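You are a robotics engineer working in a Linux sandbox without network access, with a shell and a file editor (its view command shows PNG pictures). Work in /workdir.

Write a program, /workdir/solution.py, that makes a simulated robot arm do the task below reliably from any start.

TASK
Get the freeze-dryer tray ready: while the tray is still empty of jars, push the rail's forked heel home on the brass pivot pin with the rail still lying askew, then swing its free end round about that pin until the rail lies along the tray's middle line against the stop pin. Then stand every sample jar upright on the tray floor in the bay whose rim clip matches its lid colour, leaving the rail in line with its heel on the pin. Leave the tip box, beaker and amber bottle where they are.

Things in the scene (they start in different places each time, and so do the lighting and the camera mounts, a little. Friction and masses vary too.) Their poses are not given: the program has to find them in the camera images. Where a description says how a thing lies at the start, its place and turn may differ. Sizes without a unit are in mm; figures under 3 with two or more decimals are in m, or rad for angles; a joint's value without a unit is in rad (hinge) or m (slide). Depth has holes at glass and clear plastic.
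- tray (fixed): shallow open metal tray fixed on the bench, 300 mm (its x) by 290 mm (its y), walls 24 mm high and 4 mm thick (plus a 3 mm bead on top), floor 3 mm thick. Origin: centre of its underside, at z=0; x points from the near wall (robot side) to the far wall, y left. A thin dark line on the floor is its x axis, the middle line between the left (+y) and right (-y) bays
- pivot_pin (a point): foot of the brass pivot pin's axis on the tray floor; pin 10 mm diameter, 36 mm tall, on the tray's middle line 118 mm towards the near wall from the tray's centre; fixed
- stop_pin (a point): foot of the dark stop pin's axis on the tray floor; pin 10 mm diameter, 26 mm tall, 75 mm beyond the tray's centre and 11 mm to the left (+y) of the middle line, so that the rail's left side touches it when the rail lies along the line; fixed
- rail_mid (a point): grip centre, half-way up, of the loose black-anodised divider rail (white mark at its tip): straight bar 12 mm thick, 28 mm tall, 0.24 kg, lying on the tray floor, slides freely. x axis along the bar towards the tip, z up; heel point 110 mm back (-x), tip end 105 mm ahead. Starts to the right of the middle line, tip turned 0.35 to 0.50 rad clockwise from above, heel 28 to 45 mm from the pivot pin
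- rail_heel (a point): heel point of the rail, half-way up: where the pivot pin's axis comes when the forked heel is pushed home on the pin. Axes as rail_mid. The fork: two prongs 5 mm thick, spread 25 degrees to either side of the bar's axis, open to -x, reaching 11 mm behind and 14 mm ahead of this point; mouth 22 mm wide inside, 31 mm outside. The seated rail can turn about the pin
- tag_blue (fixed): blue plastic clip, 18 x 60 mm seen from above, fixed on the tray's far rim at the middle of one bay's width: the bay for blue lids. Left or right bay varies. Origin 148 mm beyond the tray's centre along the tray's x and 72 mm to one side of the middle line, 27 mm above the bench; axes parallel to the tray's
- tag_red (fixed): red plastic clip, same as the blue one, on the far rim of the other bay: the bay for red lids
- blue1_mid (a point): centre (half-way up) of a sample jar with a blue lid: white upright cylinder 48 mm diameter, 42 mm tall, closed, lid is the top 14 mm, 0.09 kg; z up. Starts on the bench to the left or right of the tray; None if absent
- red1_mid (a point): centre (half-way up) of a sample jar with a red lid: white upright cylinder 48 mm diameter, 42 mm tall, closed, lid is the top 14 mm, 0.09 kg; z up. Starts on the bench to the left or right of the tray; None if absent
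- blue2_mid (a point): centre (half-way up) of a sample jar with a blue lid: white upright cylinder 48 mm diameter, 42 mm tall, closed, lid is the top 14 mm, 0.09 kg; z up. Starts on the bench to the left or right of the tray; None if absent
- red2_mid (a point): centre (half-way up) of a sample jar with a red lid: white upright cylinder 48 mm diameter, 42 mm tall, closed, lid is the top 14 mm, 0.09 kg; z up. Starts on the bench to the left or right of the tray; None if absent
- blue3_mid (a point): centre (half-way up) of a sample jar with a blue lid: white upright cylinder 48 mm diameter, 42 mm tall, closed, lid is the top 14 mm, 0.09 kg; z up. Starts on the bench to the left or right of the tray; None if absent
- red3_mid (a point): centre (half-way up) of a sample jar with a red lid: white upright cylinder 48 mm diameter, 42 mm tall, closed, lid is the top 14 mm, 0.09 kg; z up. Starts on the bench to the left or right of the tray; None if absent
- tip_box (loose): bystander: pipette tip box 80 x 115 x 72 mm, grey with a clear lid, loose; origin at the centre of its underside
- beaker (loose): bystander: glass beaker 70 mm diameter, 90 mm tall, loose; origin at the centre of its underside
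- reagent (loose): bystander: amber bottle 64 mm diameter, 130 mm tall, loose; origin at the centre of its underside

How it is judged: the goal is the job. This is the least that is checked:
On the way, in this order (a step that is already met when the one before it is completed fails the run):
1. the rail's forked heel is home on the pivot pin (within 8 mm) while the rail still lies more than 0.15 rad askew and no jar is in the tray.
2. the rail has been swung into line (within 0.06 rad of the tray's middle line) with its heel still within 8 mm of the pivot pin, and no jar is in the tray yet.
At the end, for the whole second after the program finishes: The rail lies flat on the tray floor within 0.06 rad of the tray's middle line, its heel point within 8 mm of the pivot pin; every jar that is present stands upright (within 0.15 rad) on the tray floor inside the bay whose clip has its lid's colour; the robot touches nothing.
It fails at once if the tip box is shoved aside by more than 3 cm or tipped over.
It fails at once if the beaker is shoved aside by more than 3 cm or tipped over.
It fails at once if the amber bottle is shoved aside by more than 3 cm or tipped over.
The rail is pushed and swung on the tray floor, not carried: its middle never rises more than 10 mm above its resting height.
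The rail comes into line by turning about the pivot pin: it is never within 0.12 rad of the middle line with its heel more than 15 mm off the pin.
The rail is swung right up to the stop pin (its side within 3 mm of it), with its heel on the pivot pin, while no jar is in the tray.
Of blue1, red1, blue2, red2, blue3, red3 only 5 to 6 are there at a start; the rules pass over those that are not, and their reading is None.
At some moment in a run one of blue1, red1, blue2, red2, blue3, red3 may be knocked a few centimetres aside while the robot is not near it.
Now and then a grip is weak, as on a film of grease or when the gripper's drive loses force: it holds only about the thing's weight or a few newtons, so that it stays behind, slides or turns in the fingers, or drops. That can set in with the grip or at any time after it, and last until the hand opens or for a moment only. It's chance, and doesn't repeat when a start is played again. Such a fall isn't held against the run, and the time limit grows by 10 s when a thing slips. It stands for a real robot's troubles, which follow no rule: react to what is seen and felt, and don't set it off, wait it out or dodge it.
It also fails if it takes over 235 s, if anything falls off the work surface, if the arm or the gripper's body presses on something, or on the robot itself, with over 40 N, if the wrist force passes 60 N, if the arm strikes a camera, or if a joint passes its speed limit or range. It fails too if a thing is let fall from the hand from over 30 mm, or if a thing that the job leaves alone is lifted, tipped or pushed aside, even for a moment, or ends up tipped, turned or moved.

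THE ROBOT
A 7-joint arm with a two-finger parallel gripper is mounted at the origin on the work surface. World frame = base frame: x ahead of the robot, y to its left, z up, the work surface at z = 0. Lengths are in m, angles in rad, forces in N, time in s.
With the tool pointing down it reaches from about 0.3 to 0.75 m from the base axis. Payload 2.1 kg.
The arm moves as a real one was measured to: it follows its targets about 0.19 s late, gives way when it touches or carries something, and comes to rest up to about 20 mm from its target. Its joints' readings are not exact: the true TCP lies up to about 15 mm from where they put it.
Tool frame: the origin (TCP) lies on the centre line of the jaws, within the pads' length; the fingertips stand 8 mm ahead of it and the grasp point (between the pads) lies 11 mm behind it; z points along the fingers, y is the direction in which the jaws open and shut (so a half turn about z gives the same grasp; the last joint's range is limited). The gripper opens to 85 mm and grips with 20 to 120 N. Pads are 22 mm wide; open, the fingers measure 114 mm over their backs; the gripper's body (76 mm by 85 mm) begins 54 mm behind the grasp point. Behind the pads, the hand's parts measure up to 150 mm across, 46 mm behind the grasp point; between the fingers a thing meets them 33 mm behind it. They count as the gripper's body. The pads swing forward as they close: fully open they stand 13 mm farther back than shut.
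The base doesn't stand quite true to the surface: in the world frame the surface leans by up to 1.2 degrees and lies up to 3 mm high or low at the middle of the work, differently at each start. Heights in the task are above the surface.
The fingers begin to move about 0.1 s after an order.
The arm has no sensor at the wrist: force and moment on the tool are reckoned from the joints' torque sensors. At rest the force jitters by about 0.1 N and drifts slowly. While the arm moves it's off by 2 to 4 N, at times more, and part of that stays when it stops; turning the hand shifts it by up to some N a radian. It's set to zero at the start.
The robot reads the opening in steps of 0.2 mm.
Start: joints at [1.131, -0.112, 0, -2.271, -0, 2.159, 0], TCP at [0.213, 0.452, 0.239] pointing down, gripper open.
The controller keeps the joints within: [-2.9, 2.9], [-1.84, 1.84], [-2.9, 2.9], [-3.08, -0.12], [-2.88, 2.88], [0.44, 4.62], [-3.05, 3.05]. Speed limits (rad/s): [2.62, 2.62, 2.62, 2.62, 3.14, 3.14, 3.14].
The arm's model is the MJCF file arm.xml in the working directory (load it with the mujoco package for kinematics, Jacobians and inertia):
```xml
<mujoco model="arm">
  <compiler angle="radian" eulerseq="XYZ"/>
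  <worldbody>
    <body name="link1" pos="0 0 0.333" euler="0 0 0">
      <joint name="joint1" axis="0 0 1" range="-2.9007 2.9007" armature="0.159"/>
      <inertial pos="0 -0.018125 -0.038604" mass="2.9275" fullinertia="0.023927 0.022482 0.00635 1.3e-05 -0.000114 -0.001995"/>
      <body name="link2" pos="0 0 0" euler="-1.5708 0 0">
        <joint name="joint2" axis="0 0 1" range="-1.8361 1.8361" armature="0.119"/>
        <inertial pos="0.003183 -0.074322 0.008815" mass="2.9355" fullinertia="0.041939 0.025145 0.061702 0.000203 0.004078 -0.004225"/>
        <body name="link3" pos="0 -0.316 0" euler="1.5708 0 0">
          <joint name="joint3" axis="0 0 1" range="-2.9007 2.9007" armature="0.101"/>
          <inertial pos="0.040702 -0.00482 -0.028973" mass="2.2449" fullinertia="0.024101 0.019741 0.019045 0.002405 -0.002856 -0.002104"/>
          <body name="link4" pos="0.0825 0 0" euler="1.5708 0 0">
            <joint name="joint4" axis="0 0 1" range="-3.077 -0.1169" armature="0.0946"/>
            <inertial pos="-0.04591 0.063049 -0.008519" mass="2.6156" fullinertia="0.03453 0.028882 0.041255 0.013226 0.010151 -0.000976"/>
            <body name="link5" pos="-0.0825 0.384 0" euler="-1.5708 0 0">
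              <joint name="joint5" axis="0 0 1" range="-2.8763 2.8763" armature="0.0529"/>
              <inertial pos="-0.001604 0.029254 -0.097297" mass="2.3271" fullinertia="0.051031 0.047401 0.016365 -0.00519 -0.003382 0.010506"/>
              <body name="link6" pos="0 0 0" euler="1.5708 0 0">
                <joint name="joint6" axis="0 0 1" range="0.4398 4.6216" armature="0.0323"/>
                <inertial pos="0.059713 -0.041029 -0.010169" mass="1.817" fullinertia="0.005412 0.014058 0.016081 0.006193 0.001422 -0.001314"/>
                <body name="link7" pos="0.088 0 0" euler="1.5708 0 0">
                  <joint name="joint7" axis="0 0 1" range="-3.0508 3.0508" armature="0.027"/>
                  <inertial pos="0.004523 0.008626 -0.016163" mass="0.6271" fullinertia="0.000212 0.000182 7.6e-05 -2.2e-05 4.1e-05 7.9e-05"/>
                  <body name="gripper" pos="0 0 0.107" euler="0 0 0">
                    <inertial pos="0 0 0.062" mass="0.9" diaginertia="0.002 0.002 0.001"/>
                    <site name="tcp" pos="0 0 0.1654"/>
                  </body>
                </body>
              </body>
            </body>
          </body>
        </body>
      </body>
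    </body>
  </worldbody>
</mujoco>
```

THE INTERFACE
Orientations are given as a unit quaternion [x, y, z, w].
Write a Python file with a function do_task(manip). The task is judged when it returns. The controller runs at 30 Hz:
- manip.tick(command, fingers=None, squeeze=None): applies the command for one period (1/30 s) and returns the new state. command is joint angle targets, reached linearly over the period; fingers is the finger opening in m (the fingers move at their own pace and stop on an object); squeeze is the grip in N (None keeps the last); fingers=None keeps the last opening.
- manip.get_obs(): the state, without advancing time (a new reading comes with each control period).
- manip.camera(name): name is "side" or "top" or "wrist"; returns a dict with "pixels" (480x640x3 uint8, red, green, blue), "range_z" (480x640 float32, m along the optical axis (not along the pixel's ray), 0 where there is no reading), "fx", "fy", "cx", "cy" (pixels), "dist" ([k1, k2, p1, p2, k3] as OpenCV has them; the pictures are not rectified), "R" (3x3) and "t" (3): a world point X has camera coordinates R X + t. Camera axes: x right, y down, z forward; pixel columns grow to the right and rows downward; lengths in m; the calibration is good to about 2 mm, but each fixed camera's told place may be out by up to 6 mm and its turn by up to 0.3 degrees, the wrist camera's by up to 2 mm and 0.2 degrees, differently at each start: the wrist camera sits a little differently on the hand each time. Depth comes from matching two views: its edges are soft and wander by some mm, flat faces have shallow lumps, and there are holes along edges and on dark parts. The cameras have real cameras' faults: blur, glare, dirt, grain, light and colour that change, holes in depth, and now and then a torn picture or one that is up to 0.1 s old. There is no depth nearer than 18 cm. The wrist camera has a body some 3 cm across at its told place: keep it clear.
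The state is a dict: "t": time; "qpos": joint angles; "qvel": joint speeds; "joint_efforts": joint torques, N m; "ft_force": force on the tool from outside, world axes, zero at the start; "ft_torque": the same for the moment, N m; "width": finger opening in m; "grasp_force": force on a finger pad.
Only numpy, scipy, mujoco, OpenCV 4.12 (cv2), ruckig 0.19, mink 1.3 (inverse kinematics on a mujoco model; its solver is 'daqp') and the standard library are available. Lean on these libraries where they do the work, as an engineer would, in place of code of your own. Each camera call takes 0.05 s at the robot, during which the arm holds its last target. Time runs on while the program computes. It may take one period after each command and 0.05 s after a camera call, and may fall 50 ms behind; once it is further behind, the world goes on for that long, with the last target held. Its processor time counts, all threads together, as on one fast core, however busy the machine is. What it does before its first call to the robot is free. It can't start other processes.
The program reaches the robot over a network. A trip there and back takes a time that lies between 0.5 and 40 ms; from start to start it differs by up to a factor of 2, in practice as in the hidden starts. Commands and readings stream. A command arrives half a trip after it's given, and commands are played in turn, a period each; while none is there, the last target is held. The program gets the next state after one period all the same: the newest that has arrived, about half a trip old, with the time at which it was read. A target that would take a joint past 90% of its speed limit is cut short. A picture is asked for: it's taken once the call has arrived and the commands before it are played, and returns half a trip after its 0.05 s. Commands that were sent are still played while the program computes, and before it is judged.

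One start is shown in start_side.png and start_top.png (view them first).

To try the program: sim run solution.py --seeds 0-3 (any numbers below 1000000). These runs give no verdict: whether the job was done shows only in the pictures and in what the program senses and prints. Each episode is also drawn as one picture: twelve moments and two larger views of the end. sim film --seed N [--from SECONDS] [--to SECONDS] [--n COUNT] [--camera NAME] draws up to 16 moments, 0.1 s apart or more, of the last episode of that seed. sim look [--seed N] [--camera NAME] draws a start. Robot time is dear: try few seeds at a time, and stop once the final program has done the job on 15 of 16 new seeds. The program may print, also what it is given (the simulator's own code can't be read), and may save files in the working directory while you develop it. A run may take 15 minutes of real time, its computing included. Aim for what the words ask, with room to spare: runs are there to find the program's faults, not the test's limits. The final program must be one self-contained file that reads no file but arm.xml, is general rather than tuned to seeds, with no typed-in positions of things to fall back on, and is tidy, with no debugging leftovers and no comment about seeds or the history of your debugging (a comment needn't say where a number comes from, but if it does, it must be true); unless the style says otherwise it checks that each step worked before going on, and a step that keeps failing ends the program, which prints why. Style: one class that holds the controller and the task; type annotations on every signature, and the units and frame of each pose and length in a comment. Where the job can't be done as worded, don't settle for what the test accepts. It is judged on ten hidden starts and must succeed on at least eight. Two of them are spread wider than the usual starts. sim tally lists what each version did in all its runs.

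View /workdir/start_side.png

View /workdir/start_top.png

```bash
cd /workdir; ls -la; sim --help; nproc; python -c "import sys; print(sys.version)"; pip list 2>/dev/null
```

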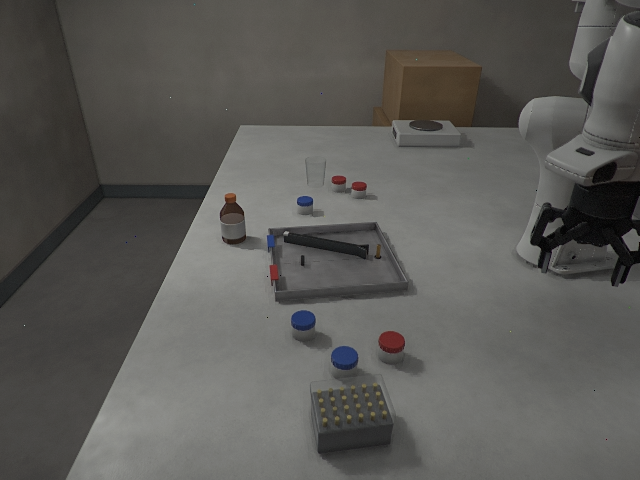

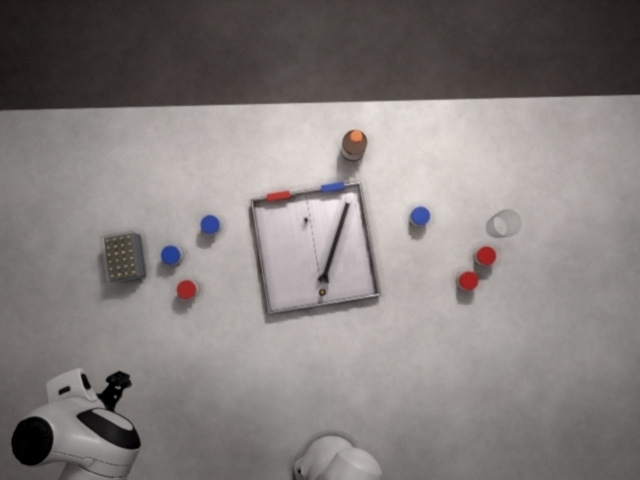

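```text
total 676
drwxr-xr-x  3 agent agent   4096 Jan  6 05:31 .
drwxr-xr-x 23 root  root    4096 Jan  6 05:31 ..
-rw-r--r--  1 agent agent   2519 Jan  1  1970 arm.xml
drwxr-xr-x  2 agent agent   4096 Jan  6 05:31 pics
-rw-r--r--  1 agent agent 356676 Jan  1  1970 start_side.png
-rw-r--r--  1 agent agent 314344 Jan  1  1970 start_top.png
usage: sim [-h] {run,look,film,tally} ...

positional arguments:
  {run,look,film,tally}

options:
  -h, --help            show this help message and exit
4
3.13.15 (main, Aug  5 2026, 12:25:43) [GCC 15.3.0]
```

```bash
cd /workdir; sim run --help; sim look --help; sim film --help; sim tally --help; ls pics; python -c "import matplotlib" ; python -c "import PIL"; sim tally
```

```text
usage: sim run [-h] [--seeds SEEDS] [--film] program

positional arguments:
  program

options:
  -h, --help     show this help message and exit
  --seeds SEEDS
  --film
usage: sim look [-h] [--seed SEED] [--camera CAMERA]

options:
  -h, --help       show this help message and exit
  --seed SEED
  --camera CAMERA
usage: sim film [-h] [--seed SEED] [--from START] [--to STOP] [--n N]
                [--camera CAMERA]

options:
  -h, --help       show this help message and exit
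  --seed SEED
  --from START
  --to STOP
  --n N
  --camera CAMERA
usage: sim tally [-h] [program]

positional arguments:
  program

options:
  -h, --help  show this help message and exit
no runs yet
Traceback (most recent call last):
  File "<string>", line 1, in <module>
    import matplotlib
ModuleNotFoundError: No module named 'matplotlib'
```

```bash
cd /workdir; sim look --seed 0 --camera wrist; for s in 1 2 3 4 5 6; do sim look --seed $s --camera top; done; ls pics
mkdir -p d
cat > cap.py <<'E'
import numpy as np, pickle, time
def do_task(m):
    o=m.get_obs(); print(o)
    d={}
    for n in ['top','side','wrist']:
        d[n]=[m.camera(n) for i in range(3)]
        c=d[n][0]; print(n,{k:v for k,v in c.items() if k not in('pixels','range_z')}, -c['R'].T@c['t'])
    d['obs']=m.get_obs()
    pickle.dump(d,open('d/cap_%d.pkl'%(time.time()*1000%1e8),'wb'))
E
sim run cap.py --seeds 0-0; ls d
```

```text
picture: /workdir/pics/look_1.png
picture: /workdir/pics/look_2.png
picture: /workdir/pics/look_3.png
picture: /workdir/pics/look_4.png
picture: /workdir/pics/look_5.png
picture: /workdir/pics/look_6.png
picture: /workdir/pics/look_7.png
look_1.png
look_2.png
look_3.png
look_4.png
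look_5.png
look_6.png
look_7.png
seed 0: ran (1.9 s)
  peaks (forces smoothed over 0.04 s; joint_speed as a share of its limit): {'wrist_N': 0.05, 'joint_speed': 0.0}
  printed:
    {'t': 0.0, 'qpos': array([ 1.13099847e+00, -1.08070998e-01, -3.27389419e-05, -2.27411921e+00,
           -2.43522247e-07,  2.15872026e+00,  2.98882919e-06]), 'qvel': array([-0.003788  , -0.00207427, -0.00329039, -0.00065656,  0.00161222,
            0.00568698,  0.00145507]), 'joint_efforts': array([-1.36401979e-01, -2.78831664e+01, -2.66992391e-01,  2.35178923e+01,
            6.53908038e-01,  2.60653456e+00,  3.64313889e-03]), 'ft_force': array([0., 0., 0.]), 'ft_torque': array([-0.00219739, -0.00142136, -0.00330523]), 'grasp_force': 0.0, 'width': 0.08549999999999999}
    top {'fx': 537.22, 'fy': 537.22, 'cx': 319.5, 'cy': 239.5, 'dist': array([0., 0., 0., 0., 0.]), 'R': array([[-0.00732799, -0.99992473, -0.0098405 ],
           [-0.9902917 ,  0.00862274, -0.13873718],
           [ 0.13881159,  0.0087283 , -0.99028034]]), 't': array([0.02540654, 0.58738778, 1.34196624])} [0.39559095 0.00862665 1.41066533]
    side {'fx': 461.82, 'fy': 461.82, 'cx': 319.5, 'cy': 239.5, 'dist': array([-0.,  0.,  0.,  0.,  0.]), 'R': array([[-0.99979181, -0.008935  ,  0.01834411],
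           [-0.02033146,  0.51220068, -0.85862512],
           [-0.00172405, -0.85881932, -0.5122757 ]]), 't': array([0.58721042, 0.04281542, 1.19050953])} [0.59001117 1.00574922 0.63585965]
    wrist {'fx': 463.71, 'fy': 463.77, 'cx': 320.42, 'cy': 239.98, 'dist': array([ 6.880e-03, -5.563e-02, -2.800e-04,  6.000e-05,  3.767e-02]), 'R': array([[-9.05013715e-01,  4.25382279e-01, -3.03132058e-04],
           [ 4.06772293e-01,  8.65628439e-01,  2.91930997e-01],
           [ 1.24444672e-01,  2.64078250e-01, -9.56439335e-01]]), 't': array([ 0.00684549, -0.51222591,  0.23183364])} [0.18570411 0.37926314 0.37127151]
1 run
cap_13555763.pkl
```

```bash
cd /workdir; cat > v.py <<'E'
import cv2,numpy as np,pickle,glob
ims=[cv2.imread(f'pics/look_{i}.png') for i in range(2,8)]
cv2.imwrite('d/a.png',np.vstack([np.hstack(ims[:3]),np.hstack(ims[3:])]))
d=pickle.load(open(glob.glob('d/cap*')[0],'rb'))
r=[]
for n in ['top','side','wrist']:
    c=d[n][0]; z=c['range_z']
    u,v=np.meshgrid(np.arange(640),np.arange(480))
    P=np.stack([(u-c['cx'])/c['fx']*z,(v-c['cy'])/c['fy']*z,z],-1)
    W=(P-c['t'])@c['R']
    h=cv2.applyColorMap(np.clip((W[...,2]+.02)/.1*255,0,255).astype('u1'),cv2.COLORMAP_JET); h[z==0]=0
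    r.append(np.vstack([c['pixels'][...,::-1],h]))
cv2.imwrite('d/b.png',np.hstack(r))
E
python v.py
```

View /workdir/d/a.png

View /workdir/d/b.png

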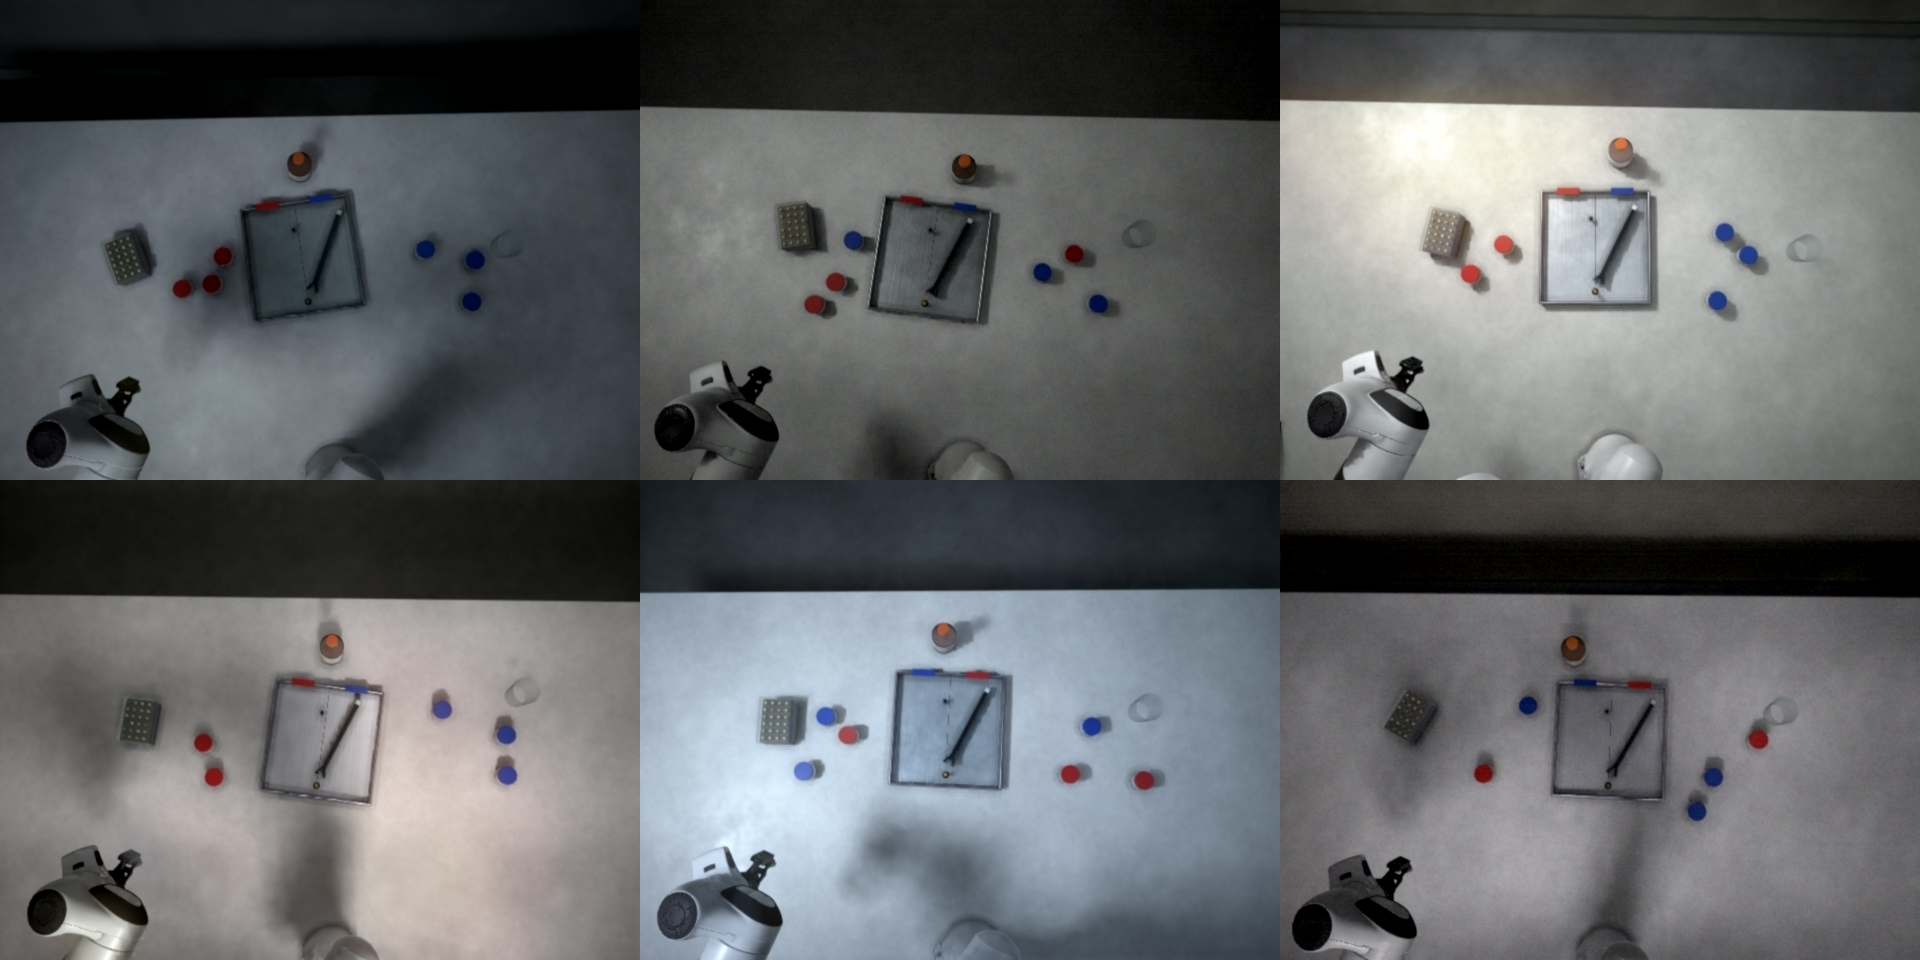

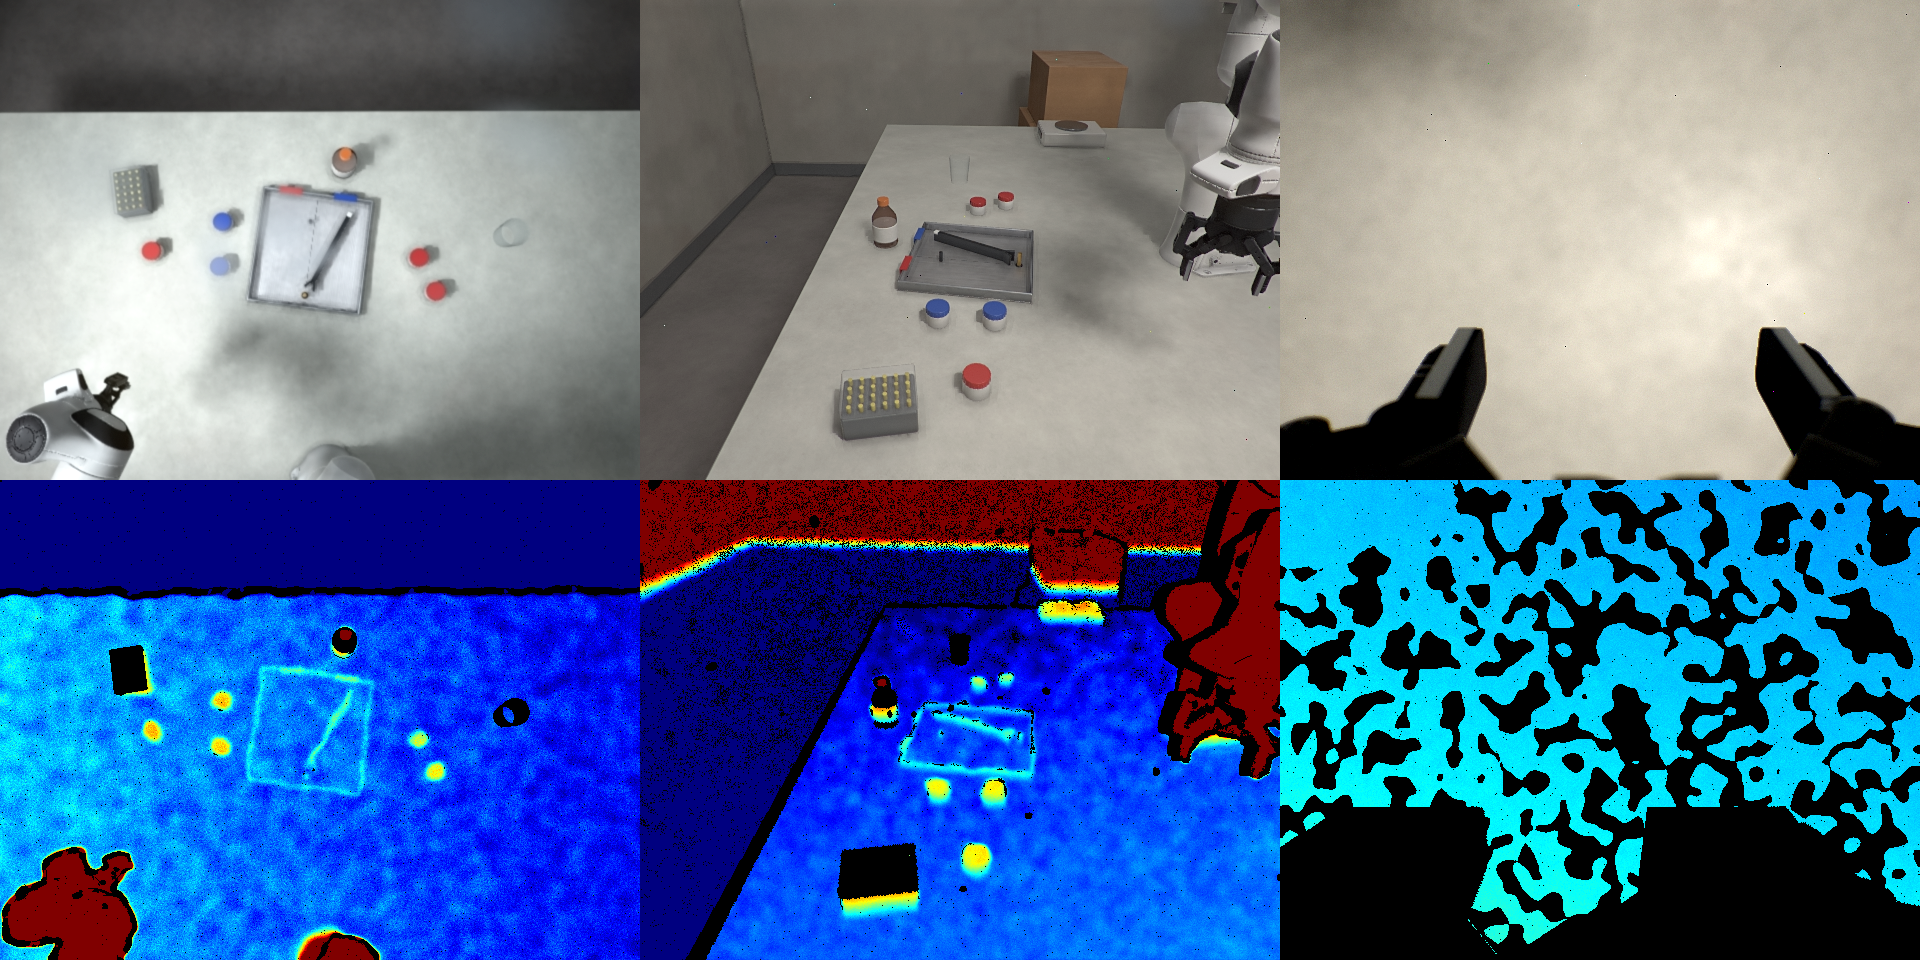

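```bash
cd /workdir; cat > ident.py <<'E'
import numpy as np, pickle, time, mujoco
from scipy.spatial.transform import Rotation as Ro
M=mujoco.MjModel.from_xml_path('arm.xml'); D=mujoco.MjData(M)
def fk(q):
    D.qpos[:]=q; mujoco.mj_kinematics(M,D); mujoco.mj_comPos(M,D)
    J=np.zeros((6,7)); mujoco.mj_jacSite(M,D,J[:3],J[3:],0)
    return D.site_xpos[0].copy(),D.site_xmat[0].reshape(3,3).copy(),J
def down(y): return Ro.from_euler('z',y).as_matrix()@np.diag([1,-1,-1.])
def ik(p,R,q):
    q=q.copy()
    for i in range(30):
        a,B,J=fk(q); e=np.r_[p-a,Ro.from_matrix(R@B.T).as_rotvec()]
        J=np.vstack([J,np.eye(7)[2]]); e=np.r_[e,-q[2]]
        q+=np.clip(np.linalg.solve(J.T@J+1e-5*np.eye(7),J.T@e),-.3,.3)
        if abs(e).max()<1e-5: break
    return q
def do_task(m):
    o=m.get_obs(); q=o['qpos'].copy(); log=[]; pics=[]
    st={'q':q,'p':fk(q)[0],'y':1.131}
    def tick(q,**k):
        o=m.tick(q,**k); log.append((q.copy(),o))
    def go(p,y,T,hold=1.0):
        p=np.array(p); n=int(T*30)
        for i in range(1,n+1):
            s=i/n; s=s**3*(10-15*s+6*s*s)
            st['q']=ik(st['p']+s*(p-st['p']),down(st['y']+s*(y-st['y'])),st['q']); tick(st['q'])
        st['p']=p; st['y']=y
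        for i in range(int(hold*30)): tick(st['q'])
    def snap(*ns):
        for n in ns: pics.append((n,m.camera(n),m.get_obs()))
    snap('top','side')
    go([.50,0,.33],0,2.5); snap('wrist','top','side')
    go([.46,0,.16],0,1.5); snap('wrist')
    go([.55,-.03,.16],-.4,1.5); snap('wrist')
    go([.55,-.03,.10],-.4,2); snap('wrist')
    go([.50,-.03,.10],-.4,3); snap('wrist')
    go([.50,.03,.10],-.4,3)
    go([.50,.28,.18],.5,1.5); snap('wrist')
    go([.50,.28,.18],2.0,1.5); snap('wrist')
    go([.50,-.33,.18],-.6,2.5); snap('wrist','top')
    for w in (.065,.048,0.012,0,.085):
        for i in range(25): tick(st['q'],fingers=w)
        snap('wrist')
    pickle.dump((log,pics),open('d/id_%d.pkl'%(time.time()*1000%1e8),'wb'))
E
sim run ident.py --seeds 1-2; ls d
cat > v.py <<'E'
import cv2,numpy as np,pickle,glob
for k,f in enumerate(sorted(glob.glob('d/id_*'))):
    log,pics=pickle.load(open(f,'rb'))
    ims=[c['pixels'][...,::-1] for n,c,o in pics if n=='wrist']
    ims=ims[:8]+ims[9:13]
    cv2.imwrite(f'd/a{k}.png',np.vstack([np.hstack(ims[i:i+3]) for i in range(0,12,3)]))
E
python v.py
```

View /workdir/d/a0.png

View /workdir/d/a1.png

```text
seed 1: ran (34.64 s, 0.05 s of it while the program computed)
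  peaks (forces smoothed over 0.04 s; joint_speed as a share of its limit): {'wrist_N': 1.11, 'joint_speed': 0.57}
seed 2: ran (34.79 s, 0.08 s of it while the program computed)
  peaks (forces smoothed over 0.04 s; joint_speed as a share of its limit): {'wrist_N': 1.11, 'joint_speed': 0.57}
seed 1 drawn, picture: /workdir/pics/film_3_1.png
seed 2 drawn, picture: /workdir/pics/film_3_2.png
2 run
a.png
b.png
cap_13555763.pkl
id_13667227.pkl
id_13667464.pkl
```

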